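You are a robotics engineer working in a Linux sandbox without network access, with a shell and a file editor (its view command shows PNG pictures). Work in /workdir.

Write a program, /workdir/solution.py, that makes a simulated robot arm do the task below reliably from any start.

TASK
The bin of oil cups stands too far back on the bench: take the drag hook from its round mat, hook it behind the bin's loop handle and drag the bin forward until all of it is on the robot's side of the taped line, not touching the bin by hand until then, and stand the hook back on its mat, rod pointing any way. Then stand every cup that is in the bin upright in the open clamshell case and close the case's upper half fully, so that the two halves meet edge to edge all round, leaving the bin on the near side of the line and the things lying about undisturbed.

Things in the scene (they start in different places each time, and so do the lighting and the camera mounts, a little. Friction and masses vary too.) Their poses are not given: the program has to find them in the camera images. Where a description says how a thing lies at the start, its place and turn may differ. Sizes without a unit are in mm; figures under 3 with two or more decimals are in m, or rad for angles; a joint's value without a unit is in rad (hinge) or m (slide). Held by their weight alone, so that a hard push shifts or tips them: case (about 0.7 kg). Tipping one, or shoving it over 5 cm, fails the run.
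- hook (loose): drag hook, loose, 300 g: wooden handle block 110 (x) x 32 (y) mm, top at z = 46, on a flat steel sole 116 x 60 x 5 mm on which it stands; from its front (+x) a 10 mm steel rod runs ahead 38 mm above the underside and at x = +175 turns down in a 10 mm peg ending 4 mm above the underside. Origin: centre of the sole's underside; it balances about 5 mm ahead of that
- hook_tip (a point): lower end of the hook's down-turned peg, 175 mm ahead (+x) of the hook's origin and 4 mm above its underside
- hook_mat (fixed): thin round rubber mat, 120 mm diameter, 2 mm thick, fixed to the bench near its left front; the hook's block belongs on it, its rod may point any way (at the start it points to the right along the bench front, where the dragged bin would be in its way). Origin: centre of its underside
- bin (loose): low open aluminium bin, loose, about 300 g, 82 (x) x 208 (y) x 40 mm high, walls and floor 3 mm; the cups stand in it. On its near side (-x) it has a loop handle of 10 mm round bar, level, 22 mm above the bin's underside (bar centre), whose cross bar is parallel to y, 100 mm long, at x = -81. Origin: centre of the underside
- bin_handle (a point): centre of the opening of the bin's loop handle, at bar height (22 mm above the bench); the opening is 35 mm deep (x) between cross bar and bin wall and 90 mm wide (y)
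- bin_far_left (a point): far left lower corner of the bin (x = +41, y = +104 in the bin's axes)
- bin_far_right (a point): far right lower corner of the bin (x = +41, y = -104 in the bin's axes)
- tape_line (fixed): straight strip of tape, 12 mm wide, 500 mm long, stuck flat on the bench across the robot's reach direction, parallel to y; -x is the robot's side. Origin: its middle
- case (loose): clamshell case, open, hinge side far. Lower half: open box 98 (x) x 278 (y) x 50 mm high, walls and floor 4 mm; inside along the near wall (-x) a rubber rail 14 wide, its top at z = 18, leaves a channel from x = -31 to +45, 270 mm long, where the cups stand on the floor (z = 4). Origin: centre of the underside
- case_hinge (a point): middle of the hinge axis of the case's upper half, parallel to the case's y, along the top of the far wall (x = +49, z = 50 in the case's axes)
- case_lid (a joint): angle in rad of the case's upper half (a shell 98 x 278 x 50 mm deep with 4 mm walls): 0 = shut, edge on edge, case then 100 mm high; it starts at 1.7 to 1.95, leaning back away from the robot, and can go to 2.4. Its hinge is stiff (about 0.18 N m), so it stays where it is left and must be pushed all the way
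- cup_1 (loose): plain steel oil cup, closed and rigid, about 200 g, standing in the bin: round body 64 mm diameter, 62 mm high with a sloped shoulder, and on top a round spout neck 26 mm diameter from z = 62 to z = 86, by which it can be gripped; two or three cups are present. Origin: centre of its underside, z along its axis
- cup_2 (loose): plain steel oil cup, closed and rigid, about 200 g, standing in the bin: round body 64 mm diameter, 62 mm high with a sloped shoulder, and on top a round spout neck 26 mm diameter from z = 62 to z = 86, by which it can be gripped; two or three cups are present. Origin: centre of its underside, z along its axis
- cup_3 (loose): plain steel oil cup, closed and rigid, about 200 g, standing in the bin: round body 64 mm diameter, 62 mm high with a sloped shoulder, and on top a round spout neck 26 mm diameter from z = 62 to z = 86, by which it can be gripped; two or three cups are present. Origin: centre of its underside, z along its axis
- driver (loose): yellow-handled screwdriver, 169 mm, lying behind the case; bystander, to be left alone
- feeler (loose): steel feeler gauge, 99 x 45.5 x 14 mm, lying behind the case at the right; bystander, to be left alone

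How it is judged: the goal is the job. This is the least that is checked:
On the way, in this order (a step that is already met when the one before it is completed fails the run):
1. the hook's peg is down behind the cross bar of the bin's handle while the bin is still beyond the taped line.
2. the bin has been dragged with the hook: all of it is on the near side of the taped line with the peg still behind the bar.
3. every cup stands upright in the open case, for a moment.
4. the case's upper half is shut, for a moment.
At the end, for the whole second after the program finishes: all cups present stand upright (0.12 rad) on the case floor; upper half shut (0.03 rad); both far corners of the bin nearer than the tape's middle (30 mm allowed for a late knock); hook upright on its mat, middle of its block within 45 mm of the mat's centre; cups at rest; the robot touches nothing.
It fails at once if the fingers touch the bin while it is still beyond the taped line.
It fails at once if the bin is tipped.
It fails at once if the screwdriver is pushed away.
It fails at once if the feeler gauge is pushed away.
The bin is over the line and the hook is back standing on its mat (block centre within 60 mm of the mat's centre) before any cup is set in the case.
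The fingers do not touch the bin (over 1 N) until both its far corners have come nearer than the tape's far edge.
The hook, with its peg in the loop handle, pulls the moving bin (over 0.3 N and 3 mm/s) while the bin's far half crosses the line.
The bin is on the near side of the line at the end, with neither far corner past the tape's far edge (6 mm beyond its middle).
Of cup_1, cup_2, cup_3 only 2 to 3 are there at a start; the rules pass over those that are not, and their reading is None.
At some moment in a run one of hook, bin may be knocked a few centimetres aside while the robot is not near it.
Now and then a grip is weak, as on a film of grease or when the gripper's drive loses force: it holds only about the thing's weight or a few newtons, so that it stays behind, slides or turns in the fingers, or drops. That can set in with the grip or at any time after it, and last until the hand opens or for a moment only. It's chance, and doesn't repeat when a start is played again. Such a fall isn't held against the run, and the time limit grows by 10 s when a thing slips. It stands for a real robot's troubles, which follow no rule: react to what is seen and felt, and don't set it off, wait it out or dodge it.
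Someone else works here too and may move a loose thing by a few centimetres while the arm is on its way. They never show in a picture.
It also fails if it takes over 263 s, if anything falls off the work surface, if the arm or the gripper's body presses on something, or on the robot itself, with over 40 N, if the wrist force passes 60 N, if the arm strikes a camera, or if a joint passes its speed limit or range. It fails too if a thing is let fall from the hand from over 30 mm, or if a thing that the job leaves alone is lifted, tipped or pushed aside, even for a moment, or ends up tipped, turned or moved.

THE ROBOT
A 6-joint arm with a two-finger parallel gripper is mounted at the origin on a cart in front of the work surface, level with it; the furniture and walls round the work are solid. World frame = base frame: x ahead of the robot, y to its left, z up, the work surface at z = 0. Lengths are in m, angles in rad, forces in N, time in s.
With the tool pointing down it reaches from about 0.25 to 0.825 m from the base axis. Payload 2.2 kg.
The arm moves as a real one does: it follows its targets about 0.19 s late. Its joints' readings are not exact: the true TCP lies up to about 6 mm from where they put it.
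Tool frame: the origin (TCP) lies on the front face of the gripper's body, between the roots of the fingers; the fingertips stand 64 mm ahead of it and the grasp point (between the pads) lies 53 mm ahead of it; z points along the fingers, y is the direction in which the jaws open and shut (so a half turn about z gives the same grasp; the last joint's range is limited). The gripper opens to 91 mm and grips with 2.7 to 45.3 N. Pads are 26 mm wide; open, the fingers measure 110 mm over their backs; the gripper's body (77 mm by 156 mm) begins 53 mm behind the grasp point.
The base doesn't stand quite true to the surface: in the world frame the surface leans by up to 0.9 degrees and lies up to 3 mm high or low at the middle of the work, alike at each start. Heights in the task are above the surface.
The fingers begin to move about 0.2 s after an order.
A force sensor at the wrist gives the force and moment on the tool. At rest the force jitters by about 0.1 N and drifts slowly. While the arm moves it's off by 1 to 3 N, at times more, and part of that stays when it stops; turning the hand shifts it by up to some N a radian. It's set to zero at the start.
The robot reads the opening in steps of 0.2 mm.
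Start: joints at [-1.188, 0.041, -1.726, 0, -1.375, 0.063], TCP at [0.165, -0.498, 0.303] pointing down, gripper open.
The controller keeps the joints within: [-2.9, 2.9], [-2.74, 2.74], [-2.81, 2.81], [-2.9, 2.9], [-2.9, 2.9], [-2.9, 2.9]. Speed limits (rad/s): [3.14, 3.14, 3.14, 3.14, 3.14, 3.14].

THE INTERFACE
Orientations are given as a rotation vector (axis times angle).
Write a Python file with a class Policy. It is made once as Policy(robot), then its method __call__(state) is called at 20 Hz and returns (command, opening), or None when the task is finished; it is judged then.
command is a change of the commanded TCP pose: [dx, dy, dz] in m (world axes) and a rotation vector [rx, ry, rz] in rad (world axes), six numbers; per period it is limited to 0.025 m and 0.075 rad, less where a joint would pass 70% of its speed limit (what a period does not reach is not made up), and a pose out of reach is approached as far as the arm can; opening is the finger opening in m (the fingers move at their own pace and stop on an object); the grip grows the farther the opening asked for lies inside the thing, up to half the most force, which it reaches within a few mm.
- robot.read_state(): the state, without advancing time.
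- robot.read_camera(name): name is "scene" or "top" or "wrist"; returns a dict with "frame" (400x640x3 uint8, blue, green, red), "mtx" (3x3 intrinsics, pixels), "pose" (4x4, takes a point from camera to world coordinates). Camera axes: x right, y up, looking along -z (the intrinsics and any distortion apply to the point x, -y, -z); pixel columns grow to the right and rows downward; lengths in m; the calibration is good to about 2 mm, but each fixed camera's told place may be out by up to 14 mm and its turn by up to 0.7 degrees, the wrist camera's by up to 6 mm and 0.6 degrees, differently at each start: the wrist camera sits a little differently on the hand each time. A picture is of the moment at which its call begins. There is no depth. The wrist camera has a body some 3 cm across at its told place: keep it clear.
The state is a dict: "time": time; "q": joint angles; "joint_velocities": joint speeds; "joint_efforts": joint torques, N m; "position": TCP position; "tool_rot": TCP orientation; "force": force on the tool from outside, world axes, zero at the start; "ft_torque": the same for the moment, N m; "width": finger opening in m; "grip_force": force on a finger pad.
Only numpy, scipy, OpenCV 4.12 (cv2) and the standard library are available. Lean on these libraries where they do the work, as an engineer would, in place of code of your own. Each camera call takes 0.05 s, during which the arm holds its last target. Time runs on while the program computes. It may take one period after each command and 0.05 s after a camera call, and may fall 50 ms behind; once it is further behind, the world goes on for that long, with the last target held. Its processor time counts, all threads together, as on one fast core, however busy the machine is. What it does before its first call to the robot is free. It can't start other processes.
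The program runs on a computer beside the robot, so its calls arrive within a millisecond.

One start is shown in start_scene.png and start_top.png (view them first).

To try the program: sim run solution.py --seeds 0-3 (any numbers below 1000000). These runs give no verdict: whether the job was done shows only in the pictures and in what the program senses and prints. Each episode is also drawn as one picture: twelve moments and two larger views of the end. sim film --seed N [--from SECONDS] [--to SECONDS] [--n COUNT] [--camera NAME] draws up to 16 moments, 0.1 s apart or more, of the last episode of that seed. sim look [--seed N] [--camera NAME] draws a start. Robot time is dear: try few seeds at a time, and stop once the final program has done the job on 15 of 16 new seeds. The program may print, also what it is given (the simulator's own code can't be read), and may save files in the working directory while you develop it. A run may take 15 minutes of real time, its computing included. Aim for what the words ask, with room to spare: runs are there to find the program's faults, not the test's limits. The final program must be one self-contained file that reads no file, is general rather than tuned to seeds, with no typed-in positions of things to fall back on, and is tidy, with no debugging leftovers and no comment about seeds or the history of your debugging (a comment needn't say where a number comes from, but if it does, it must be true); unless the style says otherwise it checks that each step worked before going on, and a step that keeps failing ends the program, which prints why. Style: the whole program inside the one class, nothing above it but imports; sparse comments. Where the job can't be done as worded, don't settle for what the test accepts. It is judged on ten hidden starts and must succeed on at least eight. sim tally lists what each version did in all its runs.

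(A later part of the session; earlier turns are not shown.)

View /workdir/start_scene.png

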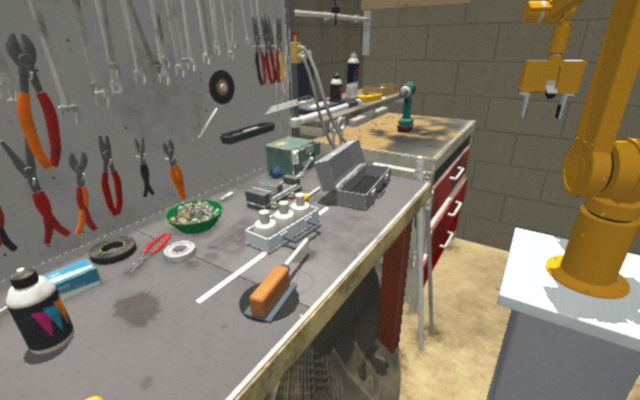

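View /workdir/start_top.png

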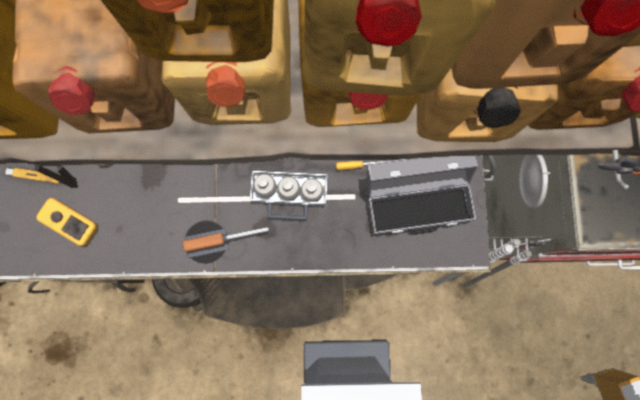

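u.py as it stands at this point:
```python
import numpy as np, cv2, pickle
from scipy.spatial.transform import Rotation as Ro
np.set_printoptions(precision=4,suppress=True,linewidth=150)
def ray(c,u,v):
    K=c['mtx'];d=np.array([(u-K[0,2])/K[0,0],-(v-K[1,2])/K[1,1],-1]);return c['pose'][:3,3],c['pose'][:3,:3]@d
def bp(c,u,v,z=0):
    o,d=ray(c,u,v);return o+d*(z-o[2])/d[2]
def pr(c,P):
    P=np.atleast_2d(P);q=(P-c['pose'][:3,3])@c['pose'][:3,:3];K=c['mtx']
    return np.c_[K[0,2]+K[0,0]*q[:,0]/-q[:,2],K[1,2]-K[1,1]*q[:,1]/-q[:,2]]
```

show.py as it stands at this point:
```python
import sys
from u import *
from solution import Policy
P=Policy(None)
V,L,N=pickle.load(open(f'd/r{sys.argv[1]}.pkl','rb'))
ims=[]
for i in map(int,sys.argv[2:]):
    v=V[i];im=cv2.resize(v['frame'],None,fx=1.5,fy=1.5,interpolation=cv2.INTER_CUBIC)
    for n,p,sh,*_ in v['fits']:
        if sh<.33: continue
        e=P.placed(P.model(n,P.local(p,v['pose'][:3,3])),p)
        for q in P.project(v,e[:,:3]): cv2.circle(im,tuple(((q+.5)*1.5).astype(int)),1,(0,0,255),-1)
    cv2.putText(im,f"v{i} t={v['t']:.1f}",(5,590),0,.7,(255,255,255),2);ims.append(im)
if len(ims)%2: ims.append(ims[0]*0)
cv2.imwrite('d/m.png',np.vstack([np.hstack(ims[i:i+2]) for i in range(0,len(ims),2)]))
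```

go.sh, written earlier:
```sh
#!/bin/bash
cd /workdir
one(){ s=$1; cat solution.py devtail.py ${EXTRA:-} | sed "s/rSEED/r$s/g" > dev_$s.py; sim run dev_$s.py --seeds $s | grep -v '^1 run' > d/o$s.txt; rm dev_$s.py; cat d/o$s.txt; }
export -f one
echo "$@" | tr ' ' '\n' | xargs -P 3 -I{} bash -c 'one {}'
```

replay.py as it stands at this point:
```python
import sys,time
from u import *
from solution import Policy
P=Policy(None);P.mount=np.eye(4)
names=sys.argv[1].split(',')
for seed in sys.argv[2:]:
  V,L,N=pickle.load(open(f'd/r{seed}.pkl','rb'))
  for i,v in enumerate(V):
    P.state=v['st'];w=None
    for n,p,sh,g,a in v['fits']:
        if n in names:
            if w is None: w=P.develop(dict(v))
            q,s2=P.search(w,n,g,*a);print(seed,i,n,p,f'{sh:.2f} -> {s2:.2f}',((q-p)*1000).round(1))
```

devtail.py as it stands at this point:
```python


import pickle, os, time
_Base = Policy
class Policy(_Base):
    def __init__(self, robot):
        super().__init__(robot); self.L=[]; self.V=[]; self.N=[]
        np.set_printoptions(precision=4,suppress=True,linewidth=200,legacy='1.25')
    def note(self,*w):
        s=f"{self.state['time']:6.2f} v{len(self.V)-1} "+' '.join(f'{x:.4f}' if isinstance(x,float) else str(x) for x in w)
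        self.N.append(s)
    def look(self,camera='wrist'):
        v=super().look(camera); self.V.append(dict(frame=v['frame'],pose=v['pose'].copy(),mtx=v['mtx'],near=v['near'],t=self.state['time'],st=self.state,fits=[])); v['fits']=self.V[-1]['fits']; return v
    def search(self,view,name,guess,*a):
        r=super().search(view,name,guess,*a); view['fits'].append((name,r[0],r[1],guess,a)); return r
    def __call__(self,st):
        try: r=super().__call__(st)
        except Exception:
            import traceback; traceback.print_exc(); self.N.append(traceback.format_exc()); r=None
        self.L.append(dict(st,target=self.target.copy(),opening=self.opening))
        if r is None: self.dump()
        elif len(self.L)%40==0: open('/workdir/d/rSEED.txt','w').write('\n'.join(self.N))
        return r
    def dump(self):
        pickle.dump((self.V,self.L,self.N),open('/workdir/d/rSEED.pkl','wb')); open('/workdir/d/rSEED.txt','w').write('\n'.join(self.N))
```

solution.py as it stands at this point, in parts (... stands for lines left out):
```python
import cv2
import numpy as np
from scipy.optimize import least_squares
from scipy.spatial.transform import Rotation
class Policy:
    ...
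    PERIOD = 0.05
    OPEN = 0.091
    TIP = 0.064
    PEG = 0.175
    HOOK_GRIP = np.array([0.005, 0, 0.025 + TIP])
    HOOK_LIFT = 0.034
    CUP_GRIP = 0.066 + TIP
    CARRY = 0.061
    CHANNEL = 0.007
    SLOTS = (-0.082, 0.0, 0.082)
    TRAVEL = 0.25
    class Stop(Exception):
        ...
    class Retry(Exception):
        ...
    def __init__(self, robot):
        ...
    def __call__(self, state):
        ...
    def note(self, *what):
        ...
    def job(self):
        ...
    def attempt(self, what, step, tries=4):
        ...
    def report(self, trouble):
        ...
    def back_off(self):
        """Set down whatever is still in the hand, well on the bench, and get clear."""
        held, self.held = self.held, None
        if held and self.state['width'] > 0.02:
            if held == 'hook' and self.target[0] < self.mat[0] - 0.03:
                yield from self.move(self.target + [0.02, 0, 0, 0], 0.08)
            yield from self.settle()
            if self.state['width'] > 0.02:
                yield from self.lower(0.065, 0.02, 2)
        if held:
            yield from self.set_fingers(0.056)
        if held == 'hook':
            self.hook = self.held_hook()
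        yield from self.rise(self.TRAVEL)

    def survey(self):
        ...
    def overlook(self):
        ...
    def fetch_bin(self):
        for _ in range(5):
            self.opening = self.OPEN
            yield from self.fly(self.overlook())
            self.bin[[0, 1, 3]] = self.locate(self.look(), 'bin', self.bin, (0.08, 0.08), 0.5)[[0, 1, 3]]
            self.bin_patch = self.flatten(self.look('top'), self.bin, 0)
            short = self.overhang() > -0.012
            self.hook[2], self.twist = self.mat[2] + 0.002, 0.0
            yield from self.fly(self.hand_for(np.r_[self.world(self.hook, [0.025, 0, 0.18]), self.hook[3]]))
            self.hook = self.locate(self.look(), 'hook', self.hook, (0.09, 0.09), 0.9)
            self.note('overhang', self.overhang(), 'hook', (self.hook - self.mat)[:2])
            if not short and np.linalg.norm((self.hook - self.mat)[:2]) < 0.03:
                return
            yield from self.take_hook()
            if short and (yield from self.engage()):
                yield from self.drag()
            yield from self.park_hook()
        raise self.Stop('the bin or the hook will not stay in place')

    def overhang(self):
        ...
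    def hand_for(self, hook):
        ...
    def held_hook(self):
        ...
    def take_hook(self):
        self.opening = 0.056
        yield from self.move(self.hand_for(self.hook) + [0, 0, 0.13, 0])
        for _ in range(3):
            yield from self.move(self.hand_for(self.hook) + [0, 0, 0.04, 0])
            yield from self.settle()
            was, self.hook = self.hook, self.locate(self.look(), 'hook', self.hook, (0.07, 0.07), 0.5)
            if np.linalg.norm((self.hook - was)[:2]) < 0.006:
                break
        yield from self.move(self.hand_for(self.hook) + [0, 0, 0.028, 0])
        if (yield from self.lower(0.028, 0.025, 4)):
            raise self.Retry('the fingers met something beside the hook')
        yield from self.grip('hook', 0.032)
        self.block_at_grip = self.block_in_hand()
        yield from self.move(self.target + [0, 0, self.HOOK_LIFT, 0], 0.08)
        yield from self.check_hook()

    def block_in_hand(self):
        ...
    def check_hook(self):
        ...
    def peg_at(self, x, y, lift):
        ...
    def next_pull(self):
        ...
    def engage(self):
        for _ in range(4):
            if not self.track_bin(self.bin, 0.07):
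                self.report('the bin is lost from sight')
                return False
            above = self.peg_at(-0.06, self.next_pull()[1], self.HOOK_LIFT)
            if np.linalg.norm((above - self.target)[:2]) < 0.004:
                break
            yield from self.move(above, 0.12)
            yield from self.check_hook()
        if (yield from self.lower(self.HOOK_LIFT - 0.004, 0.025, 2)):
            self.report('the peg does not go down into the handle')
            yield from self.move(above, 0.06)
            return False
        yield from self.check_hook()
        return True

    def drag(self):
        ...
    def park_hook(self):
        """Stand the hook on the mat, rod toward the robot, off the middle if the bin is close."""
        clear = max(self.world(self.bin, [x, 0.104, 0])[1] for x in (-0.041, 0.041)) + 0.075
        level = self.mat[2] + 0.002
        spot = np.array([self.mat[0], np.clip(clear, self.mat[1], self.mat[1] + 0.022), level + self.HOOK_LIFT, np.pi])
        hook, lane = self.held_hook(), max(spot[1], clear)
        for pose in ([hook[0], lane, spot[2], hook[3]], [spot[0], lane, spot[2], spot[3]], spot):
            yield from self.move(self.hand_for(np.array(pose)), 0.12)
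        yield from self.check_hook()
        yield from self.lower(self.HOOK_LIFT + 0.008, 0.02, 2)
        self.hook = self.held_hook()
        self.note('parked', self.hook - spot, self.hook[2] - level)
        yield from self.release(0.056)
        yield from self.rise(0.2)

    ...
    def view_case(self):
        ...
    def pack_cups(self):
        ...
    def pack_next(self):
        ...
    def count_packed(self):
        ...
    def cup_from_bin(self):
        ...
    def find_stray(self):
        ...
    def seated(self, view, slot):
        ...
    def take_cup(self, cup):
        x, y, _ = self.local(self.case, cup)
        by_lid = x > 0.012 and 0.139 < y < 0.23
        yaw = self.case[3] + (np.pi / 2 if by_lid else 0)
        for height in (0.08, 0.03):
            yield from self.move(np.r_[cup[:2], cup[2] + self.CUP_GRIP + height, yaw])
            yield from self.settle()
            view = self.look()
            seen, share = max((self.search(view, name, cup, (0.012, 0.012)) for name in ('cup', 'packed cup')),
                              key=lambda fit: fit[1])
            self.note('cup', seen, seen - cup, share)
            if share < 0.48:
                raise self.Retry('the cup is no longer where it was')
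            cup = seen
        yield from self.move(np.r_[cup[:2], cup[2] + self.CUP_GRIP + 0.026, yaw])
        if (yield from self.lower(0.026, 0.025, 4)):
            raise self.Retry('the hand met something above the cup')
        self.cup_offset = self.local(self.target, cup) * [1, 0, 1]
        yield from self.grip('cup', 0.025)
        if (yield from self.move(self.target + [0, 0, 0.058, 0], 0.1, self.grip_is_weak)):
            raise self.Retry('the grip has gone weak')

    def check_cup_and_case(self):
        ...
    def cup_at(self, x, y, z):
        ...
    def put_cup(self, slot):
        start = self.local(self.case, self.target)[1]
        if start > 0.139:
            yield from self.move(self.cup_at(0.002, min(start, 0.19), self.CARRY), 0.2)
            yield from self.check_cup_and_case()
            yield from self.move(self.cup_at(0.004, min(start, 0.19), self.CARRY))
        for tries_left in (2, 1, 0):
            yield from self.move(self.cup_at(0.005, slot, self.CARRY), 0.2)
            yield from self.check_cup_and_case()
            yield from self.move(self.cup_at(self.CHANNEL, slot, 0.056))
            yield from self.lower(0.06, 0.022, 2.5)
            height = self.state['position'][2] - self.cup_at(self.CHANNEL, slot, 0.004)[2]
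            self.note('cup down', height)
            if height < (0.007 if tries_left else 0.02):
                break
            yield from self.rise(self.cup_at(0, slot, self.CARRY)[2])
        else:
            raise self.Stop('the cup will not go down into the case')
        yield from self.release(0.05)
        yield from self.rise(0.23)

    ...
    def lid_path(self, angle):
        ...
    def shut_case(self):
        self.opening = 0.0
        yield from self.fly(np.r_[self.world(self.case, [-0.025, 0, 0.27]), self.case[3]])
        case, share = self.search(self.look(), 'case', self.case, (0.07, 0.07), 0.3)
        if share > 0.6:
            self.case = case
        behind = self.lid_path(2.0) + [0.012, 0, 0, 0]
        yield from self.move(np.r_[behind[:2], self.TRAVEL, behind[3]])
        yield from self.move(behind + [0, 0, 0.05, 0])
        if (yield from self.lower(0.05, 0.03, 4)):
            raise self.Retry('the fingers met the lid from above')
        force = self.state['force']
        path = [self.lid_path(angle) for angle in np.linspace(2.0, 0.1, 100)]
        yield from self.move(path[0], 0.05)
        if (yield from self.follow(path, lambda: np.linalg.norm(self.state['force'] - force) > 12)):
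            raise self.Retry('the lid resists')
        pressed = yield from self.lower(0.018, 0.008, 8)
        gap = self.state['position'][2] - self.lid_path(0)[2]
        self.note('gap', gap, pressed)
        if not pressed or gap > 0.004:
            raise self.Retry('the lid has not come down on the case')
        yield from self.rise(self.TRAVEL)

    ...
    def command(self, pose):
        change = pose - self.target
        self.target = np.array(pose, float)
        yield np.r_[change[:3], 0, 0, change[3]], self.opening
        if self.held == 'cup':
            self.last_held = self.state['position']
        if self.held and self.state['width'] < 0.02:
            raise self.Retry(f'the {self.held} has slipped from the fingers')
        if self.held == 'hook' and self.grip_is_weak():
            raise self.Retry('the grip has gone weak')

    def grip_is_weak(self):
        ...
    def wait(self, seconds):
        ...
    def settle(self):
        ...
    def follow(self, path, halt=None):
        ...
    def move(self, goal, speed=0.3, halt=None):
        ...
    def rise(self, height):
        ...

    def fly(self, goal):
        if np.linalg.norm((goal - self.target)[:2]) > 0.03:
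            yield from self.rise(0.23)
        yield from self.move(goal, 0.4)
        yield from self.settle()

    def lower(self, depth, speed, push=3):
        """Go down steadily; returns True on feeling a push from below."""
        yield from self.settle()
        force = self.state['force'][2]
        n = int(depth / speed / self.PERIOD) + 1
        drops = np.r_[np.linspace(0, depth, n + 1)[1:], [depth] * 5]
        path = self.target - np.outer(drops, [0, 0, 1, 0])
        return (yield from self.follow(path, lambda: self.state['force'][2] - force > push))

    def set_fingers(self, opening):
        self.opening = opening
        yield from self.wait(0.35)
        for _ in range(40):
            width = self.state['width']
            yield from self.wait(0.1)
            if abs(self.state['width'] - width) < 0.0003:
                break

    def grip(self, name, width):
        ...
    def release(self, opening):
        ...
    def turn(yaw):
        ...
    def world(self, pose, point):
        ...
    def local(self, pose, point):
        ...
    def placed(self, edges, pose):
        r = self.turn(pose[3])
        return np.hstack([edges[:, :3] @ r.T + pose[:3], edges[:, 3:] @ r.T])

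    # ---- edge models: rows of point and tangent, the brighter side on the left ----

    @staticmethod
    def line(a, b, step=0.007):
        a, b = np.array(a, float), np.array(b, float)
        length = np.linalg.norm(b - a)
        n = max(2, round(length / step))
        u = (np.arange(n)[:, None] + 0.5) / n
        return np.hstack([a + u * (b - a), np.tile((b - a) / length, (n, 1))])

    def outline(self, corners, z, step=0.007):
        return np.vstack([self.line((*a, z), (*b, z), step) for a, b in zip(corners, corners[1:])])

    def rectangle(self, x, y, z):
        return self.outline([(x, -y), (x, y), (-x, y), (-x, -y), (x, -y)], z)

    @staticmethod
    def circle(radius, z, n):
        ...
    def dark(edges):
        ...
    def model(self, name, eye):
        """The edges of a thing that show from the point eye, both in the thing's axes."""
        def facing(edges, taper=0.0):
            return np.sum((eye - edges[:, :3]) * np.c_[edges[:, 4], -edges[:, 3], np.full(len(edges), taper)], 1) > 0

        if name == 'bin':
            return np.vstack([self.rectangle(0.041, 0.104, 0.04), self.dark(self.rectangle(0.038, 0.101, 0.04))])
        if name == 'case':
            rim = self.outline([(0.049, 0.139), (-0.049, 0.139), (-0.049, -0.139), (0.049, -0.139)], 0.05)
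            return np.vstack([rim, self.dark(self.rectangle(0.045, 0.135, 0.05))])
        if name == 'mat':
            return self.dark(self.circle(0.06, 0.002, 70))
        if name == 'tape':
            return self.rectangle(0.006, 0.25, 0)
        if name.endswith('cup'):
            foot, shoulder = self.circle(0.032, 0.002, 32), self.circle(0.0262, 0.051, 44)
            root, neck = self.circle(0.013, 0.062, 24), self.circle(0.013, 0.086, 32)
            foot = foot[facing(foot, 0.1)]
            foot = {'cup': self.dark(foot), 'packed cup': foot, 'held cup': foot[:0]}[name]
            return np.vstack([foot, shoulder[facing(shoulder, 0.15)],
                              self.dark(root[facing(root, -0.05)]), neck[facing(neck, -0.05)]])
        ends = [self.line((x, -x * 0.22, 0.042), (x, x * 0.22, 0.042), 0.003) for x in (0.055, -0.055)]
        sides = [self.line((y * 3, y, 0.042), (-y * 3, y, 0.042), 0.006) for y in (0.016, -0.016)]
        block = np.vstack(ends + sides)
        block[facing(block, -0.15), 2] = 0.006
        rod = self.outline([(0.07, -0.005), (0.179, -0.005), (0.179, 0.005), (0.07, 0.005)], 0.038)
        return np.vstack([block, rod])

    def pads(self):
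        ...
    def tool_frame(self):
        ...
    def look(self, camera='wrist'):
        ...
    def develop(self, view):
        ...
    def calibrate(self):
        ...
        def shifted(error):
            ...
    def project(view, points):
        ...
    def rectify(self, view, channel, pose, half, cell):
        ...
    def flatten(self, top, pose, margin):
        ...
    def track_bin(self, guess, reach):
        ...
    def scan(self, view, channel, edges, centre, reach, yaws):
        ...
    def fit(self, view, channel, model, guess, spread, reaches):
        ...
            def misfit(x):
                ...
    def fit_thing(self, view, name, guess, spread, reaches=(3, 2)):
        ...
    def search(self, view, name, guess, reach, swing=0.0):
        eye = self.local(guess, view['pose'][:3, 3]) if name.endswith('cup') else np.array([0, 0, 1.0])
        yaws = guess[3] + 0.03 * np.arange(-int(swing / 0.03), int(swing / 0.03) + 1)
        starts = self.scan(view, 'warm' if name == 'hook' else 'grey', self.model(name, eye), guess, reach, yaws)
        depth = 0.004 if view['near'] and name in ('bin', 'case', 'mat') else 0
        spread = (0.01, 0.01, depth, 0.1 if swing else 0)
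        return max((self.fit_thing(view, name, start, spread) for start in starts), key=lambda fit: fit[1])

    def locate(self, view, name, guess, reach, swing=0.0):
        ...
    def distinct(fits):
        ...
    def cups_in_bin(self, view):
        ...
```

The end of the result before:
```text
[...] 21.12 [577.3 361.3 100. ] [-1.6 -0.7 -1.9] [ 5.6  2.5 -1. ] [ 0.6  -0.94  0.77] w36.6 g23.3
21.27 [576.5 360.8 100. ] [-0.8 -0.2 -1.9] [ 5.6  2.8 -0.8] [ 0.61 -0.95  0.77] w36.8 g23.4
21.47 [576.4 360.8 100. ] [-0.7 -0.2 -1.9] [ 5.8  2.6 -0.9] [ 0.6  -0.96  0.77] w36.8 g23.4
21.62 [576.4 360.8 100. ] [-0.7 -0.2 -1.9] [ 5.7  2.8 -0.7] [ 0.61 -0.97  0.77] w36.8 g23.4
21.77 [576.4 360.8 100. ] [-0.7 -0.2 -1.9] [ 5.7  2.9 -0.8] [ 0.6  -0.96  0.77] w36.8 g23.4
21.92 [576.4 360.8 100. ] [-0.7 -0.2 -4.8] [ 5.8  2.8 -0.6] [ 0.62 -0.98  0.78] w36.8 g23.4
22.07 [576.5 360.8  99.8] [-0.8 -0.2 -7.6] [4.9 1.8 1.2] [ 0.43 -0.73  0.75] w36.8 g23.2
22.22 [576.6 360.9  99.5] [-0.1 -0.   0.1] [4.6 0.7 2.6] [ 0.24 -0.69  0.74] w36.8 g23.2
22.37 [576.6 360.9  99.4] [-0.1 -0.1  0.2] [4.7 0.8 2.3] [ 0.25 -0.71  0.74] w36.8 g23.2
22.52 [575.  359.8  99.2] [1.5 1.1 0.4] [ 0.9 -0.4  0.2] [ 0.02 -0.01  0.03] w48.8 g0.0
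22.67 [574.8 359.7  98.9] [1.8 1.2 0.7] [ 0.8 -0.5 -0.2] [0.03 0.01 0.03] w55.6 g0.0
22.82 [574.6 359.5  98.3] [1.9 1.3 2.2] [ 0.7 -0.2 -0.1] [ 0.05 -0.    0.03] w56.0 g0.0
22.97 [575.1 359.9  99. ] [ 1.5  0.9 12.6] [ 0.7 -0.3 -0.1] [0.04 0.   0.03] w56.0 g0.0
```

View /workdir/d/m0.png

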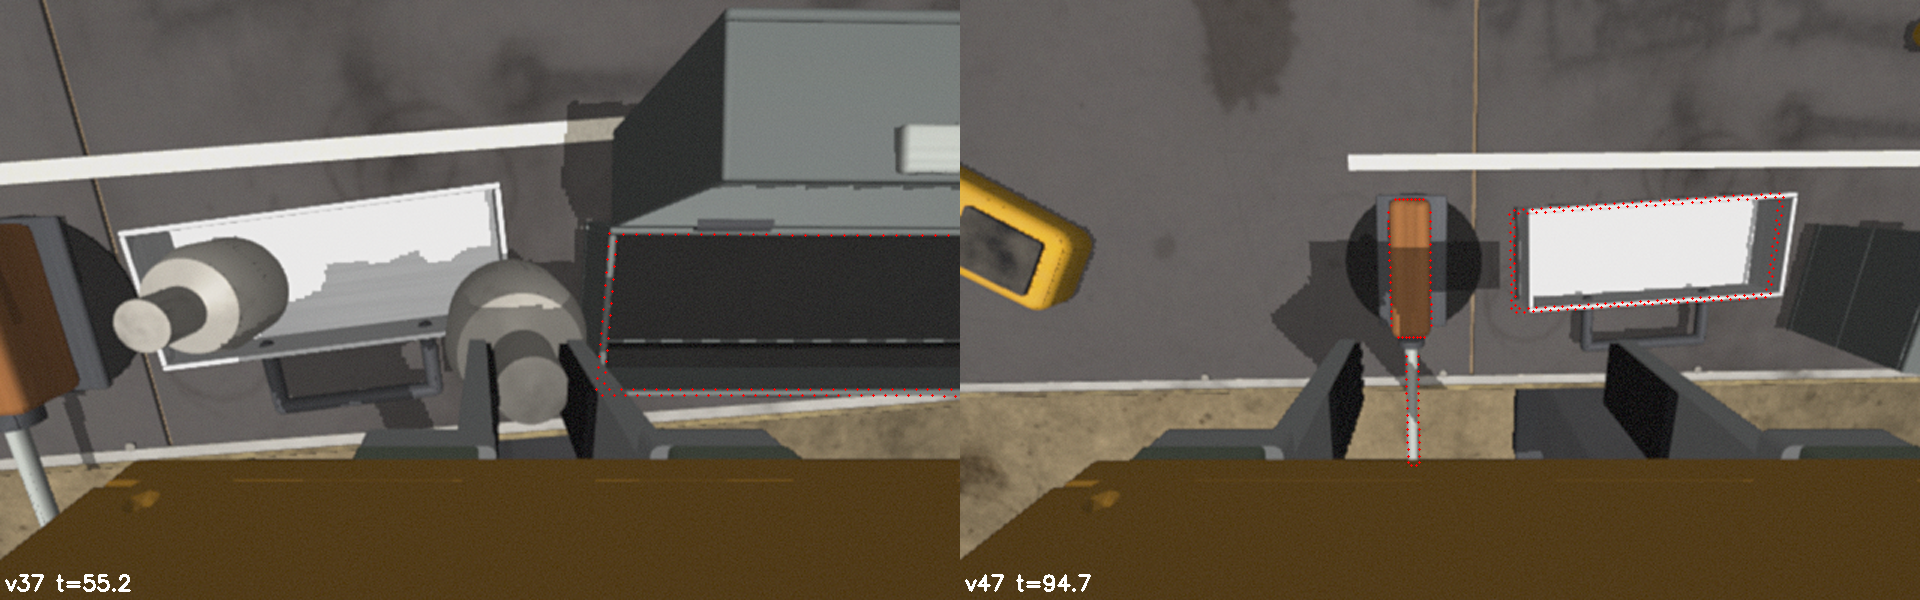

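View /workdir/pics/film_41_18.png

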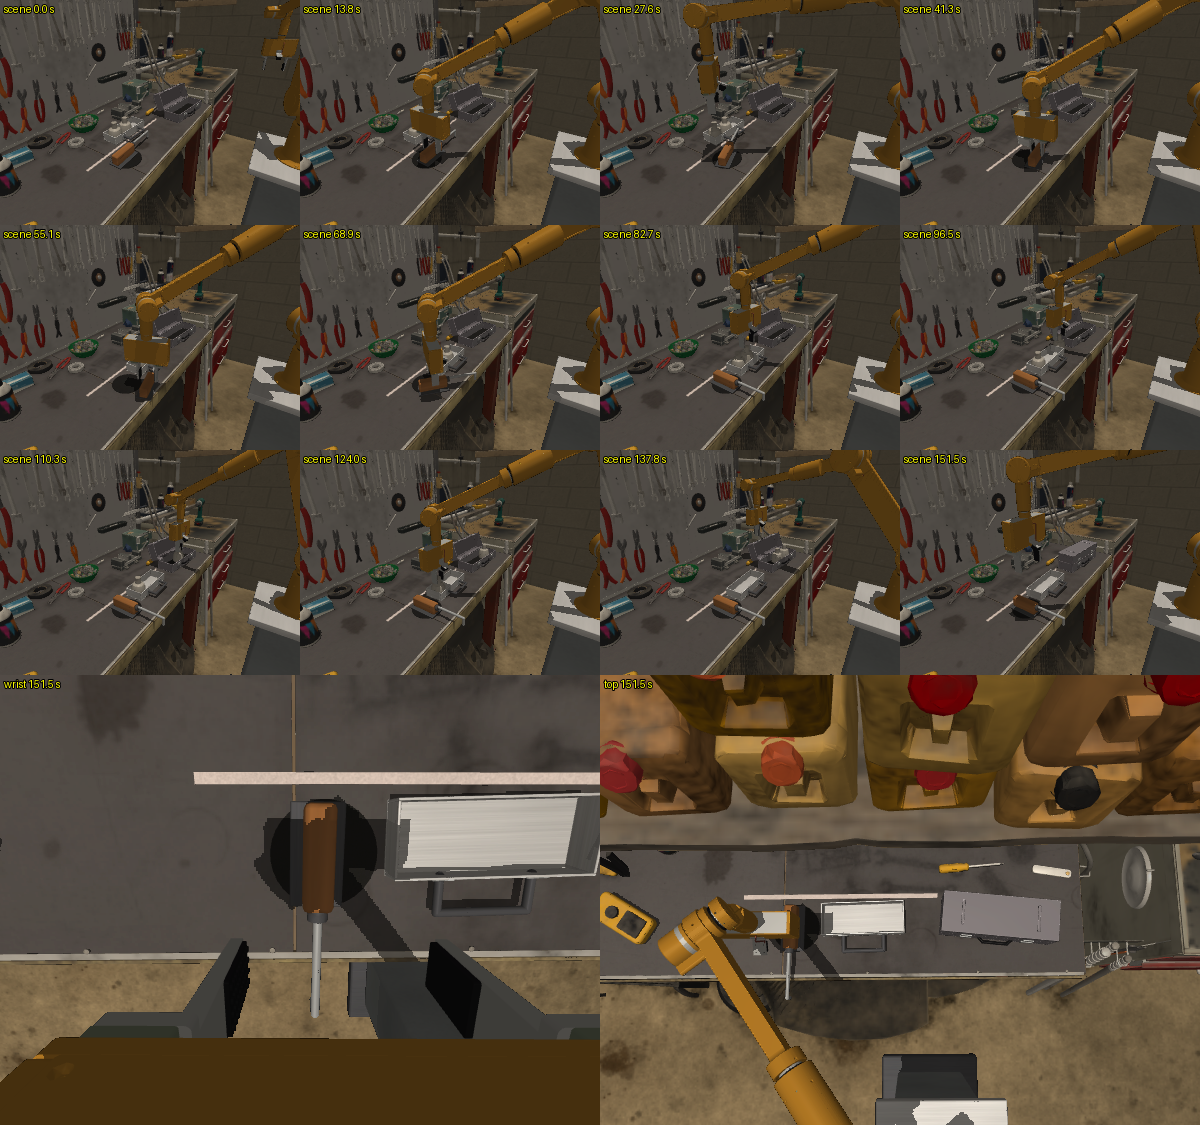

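```bash
cd /workdir; python3 - <<'E'
s=open('solution.py').read()
def rep(a,b):
    global s
    assert s.count(a)==1,a
    s=s.replace(a,b)
def between(a,b,new):
    global s
    i=s.index(a);j=s.index(b);s=s[:i]+new+s[j:]
between("    def lower(self,","    def set_fingers(",'''    def lower(self, depth, push, speed=0.02, give_up=lambda: False):
        """Go down steadily; returns True on feeling a push from below."""
        yield from self.settle()
        force = self.state['force'][2]
        n = int(depth / speed / self.PERIOD) + 1
        drops = np.r_[np.linspace(0, depth, n + 1)[1:], [depth] * 5]
        path = self.target - np.outer(drops, [0, 0, 1, 0])
        return (yield from self.follow(path, lambda: self.state['force'][2] - force > push or give_up()))

    def hand_is_empty(self):
        return self.state['width'] < 0.02

''')
rep('''        if held and self.state['width'] > 0.02:
''','''        if held and not self.hand_is_empty():
''')
rep('''            yield from self.settle()
            if self.state['width'] > 0.02:
                yield from self.lower(0.065, 0.02, 2)
''','''            yield from self.lower(0.065, 2, 0.015, self.hand_is_empty)
''')
rep("self.held and self.state['width'] < 0.02:","self.held and self.hand_is_empty():")
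rep("self.lower(0.028, 0.025, 4)","self.lower(0.028, 4)")
rep("self.lower(self.HOOK_LIFT - 0.004, 0.025, 2)","self.lower(self.HOOK_LIFT - 0.004, 2)")
rep("self.lower(self.HOOK_LIFT + 0.008, 0.02, 2)","self.lower(self.HOOK_LIFT + 0.008, 2)")
rep("self.lower(0.026, 0.025, 4)","self.lower(0.026, 4)")
rep("self.lower(0.06, 0.022, 2.5)","self.lower(0.06, 2.5)")
rep("self.lower(0.05, 0.03, 4)","self.lower(0.05, 4)")
rep("self.lower(0.018, 0.008, 8)","self.lower(0.018, 8, 0.008)")
rep("self.overhang() > -0.012","self.overhang() > -0.015")
rep('''    def outline(self, corners, z, step=0.007):
        return np.vstack([self.line((*a, z), (*b, z), step) for a, b in zip(corners, corners[1:])])
''','''    def outline(self, corners, z, across=0.004):
        """Sides that run along x are the short ones of the boxes, and get their points closer together."""
        return np.vstack([self.line((*a, z), (*b, z), across if a[1] == b[1] else 0.007)
                          for a, b in zip(corners, corners[1:])])
''')
rep("(0.07, 0.005)], 0.038)","(0.07, 0.005)], 0.038, 0.007)")
rep("def line(a, b, step=0.007)","def line(a, b, step)")
rep("yaws = guess[3] + 0.03 * np.arange(-int(swing / 0.03), int(swing / 0.03) + 1)","pitch = 0.04 if name == 'hook' else 0.02\n        yaws = guess[3] + pitch * np.arange(-round(swing / pitch), round(swing / pitch) + 1)")
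rep("        depth = 0.004 if","        if name in ('bin', 'case', 'hook') and max(reach) < 0.1:\n            starts.append(guess)\n        depth = 0.004 if")
open('solution.py','w').write(s)
E
sed -i 's/r\[1\],guess,a)/r[1],guess.copy(),a)/' devtail.py
cat > repsum.py <<'E'
import re,collections
import numpy as np
D=collections.defaultdict(list)
for l in open('/workdir/d/rep.txt'):
    m=re.match(r'(\d+) (\d+) ([a-z ]+) \[.*\] (\S+) -> (\S+) \[(.*)\]',l);a,b=float(m[4]),float(m[5]);d=np.array(m[6].split(),float)
    if a>.55: D[m[3]].append((b,np.abs(d[:2]).max(),l.strip()))
for k,v in D.items():
    print(k,len(v),sorted(x[0] for x in v)[:6])
    for x in sorted(v,key=lambda x:-x[1])[:3]: print('   ',x[2])
E
cat > stress.py <<'E'
import sys,time
from u import *
from solution import Policy
P=Policy(None);P.mount=np.eye(4);rng=np.random.default_rng(0);n=bad=0;T=0
for seed in sys.argv[1:]:
  V,L,N=pickle.load(open(f'd/r{seed}.pkl','rb'))
  for i,v in enumerate(V):
    P.state=v['st']
    for name,p,sh,g,a in v['fits']:
        if name in('bin','case','hook') and v['near'] and sh>.7:
            w=P.develop(dict(v));p,s0=P.search(w,name,p,(.004,.004),.02);g=p+np.r_[rng.uniform(-.04,.04,2),rng.uniform(-.003,.003)*(name!='hook'),rng.uniform(-.2,.2)]
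            t=time.time();q,s2=P.search(w,name,g,*a);T+=time.time()-t;n+=1
            if np.abs(q-p)[:2].max()>.004: bad+=1;print(seed,i,name,f'{s0:.2f}->{s2:.2f}',((q-p)*1000).round(1))
print(n,bad,T/n)
E
python3 replay.py hook,bin,case,tape 4 5 8 13 16 7 12 18 > d/rep.txt; python3 repsum.py; python3 stress.py 4 5 8 13 16 7 12 18
```

```bash
cd /workdir; sed "s/PLANHERE/[('cup','case',0.165)]/" inj.py > i1.py;  sed "s/PLANHERE/[('cup','bin',-0.075)]/" inj.py > i2.py; EXTRA=i1.py ./go.sh 19 & EXTRA=i2.py ./go.sh 17 & wait; for s in 19 17; do grep -A12 INJECT d/r$s.txt; done
```

```text
case 78 [0.7, 0.71, 0.77, 0.78, 0.79, 0.8]
    8 2 case [ 0.5232 -0.1692 -0.0011  0.0801] 0.91 -> 0.93 [ -8.1 -13.1  -0.2   0.4]
    12 2 case [ 0.5375 -0.038   0.     -0.0642] 0.93 -> 0.94 [ 0.8  1.3 -0.2  0.2]
    13 2 case [ 0.6063 -0.1065 -0.0014 -0.0485] 0.93 -> 0.94 [ 1.1  0.5 -0.   1.6]
hook 62 [0.5, 0.56, 0.62, 0.63, 0.65, 0.67]
    5 5 hook [ 0.5617  0.3503  0.0039 -1.4461] 0.66 -> 0.83 [-0.8  7.2  0.  -2.4]
    18 1 hook [ 0.5805  0.3767  0.0051 -1.557 ] 0.90 -> 0.90 [ 5.6  2.9 -5.1  0. ]
    7 25 hook [0.5389 0.3219 0.005  3.1861] 0.66 -> 0.50 [  3.6   1.5   0.  -48.1]
bin 56 [0.82, 0.86, 0.87, 0.87, 0.88, 0.88]
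    12 47 bin [0.5755 0.2721 0.0046 0.0662] 0.80 -> 0.90 [ -0.  -15.6  -6.    0.8]
    12 40 bin [0.5755 0.2721 0.0034 0.0662] 1.00 -> 1.00 [ -0.1 -14.9  -0.2  -0.8]
    7 40 bin [0.5866 0.1684 0.0024 0.0146] 1.00 -> 1.00 [-0.3 -8.4 -0.2  0.3]
tape 8 [0.6, 0.77, 0.77, 0.84, 0.88, 0.91]
    4 4 tape [0.6501 0.2883 0.0011 0.0121] 0.88 -> 0.88 [  0.4 -28.5   0.    0.2]
    12 4 tape [0.6489 0.2483 0.0009 0.0133] 0.97 -> 0.97 [-0.2 11.9  0.   0.1]
    8 4 tape [0.6505 0.2682 0.0011 0.0098] 0.79 -> 0.77 [  0.1 -10.2   0.    0.2]
8 2 case 0.78->0.82 [-7.4 -7.8 -0.1  0.5]
7 40 bin 0.83->1.00 [-0.  -6.4 -0.7 -0.3]
7 47 bin 0.86->0.87 [-0.1 -8.2 -1.5  0.4]
12 40 bin 0.72->1.00 [  0.8 -16.7  -1.8  -0.9]
12 47 bin 0.78->0.88 [ -0.1 -15.7  -6.2   0.5]
171 5 0.14224463178400407
```

```text
seed 19: ran (68.2 s, 7.15 s of it while the program computed)
  peaks (forces smoothed over 0.04 s; joint_speed as a share of its limit): {'wrist_N': 6.73, 'joint_speed': 0.39}; upsets: ['bin knocked at 11.9 s']
  printed:
    45.7 INJECT cup case 0.165
    47 s: packing a cup: the cup has slipped from the fingers
    52 s: packing a cup: the lost cup is not standing anywhere near
    57 s: packing a cup: the lost cup is not standing anywhere near
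    62 s: packing a cup: the lost cup is not standing anywhere near
    66 s: packing a cup: the lost cup is not standing anywhere near
    Stopped at 67 s: packing a cup keeps failing
seed 19 drawn, picture: /workdir/pics/film_43_19.png
seed 17: ran (68.93 s, 7.08 s of it while the program computed)
  peaks (forces smoothed over 0.04 s; joint_speed as a share of its limit): {'wrist_N': 7.14, 'joint_speed': 0.41}; upsets: ['bin knocked at 43.3 s']
  printed:
    42.8 INJECT cup bin -0.075
    44 s: packing a cup: the cup has slipped from the fingers
    51 s: packing a cup: the lost cup is not standing anywhere near
    56 s: packing a cup: the lost cup is not standing anywhere near
    62 s: packing a cup: the lost cup is not standing anywhere near
    67 s: packing a cup: the lost cup is not standing anywhere near
    Stopped at 68 s: packing a cup keeps failing
seed 17 drawn, picture: /workdir/pics/film_42_17.png
 45.68 v29 INJECT
 49.33 v30 case [ 0.5829 -0.1547 -0.002  -0.0927] [-0.0001  0.0006 -0.0003  0.0005] 0.8905
 49.33 v30 seated 0.0076 -0.0776 0.3125
 50.13 v31 stray []
 52.13 v32 stray []
 54.01 v33 case [ 0.5829 -0.1548 -0.0021 -0.0931] [-0.     -0.0001 -0.0001 -0.0004] 0.8714
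 54.01 v33 seated 0.0021 -0.0745 0.2222
 54.88 v34 stray []
 56.83 v35 stray []
 58.73 v36 case [ 0.5829 -0.1547 -0.0021 -0.093 ] [0.     0.     0.     0.0001] 0.8857
 58.73 v36 seated 0.0021 -0.0745 0.2381
 59.59 v37 stray []
 61.54 v38 stray []
 42.83 v28 INJECT
 43.53 v29 case [ 0.615  -0.1257 -0.0012 -0.0202] [0.     0.     0.0002 0.0014] 0.7460
 43.53 v29 cup in hand [ 0.0001 -0.0007 -0.1289] [0.34210526315789475, 0.275, 0.2682926829268293]
 46.95 v30 case [ 0.615  -0.1261 -0.0014 -0.0201] [-0.     -0.0004  0.0001  0.0001] 0.9286
 46.95 v30 seated 0.0112 -0.0953 0.1970
 48.74 v31 stray []
 50.75 v32 stray []
 52.49 v33 case [ 0.615  -0.1261 -0.0014 -0.0203] [-0.     -0.     -0.0001 -0.0002] 0.9286
 52.49 v33 seated 0.0220 -0.0968 0.3016
 54.14 v34 stray []
 56.25 v35 stray []
 58.13 v36 case [ 0.615  -0.1261 -0.0014 -0.0204] [ 0.  0. -0. -0.] 0.9286
 58.13 v36 seated 0.0111 -0.0958 0.2615
```

```bash
cd /workdir; python3 show.py 19 31 32; cp d/m.png d/m0.png; python3 show.py 17 31 32; python3 -c "
import cv2,numpy as np;cv2.imwrite('d/m.png',np.vstack([cv2.imread('d/m0.png'),cv2.imread('d/m.png')]))"
```

View /workdir/d/m.png

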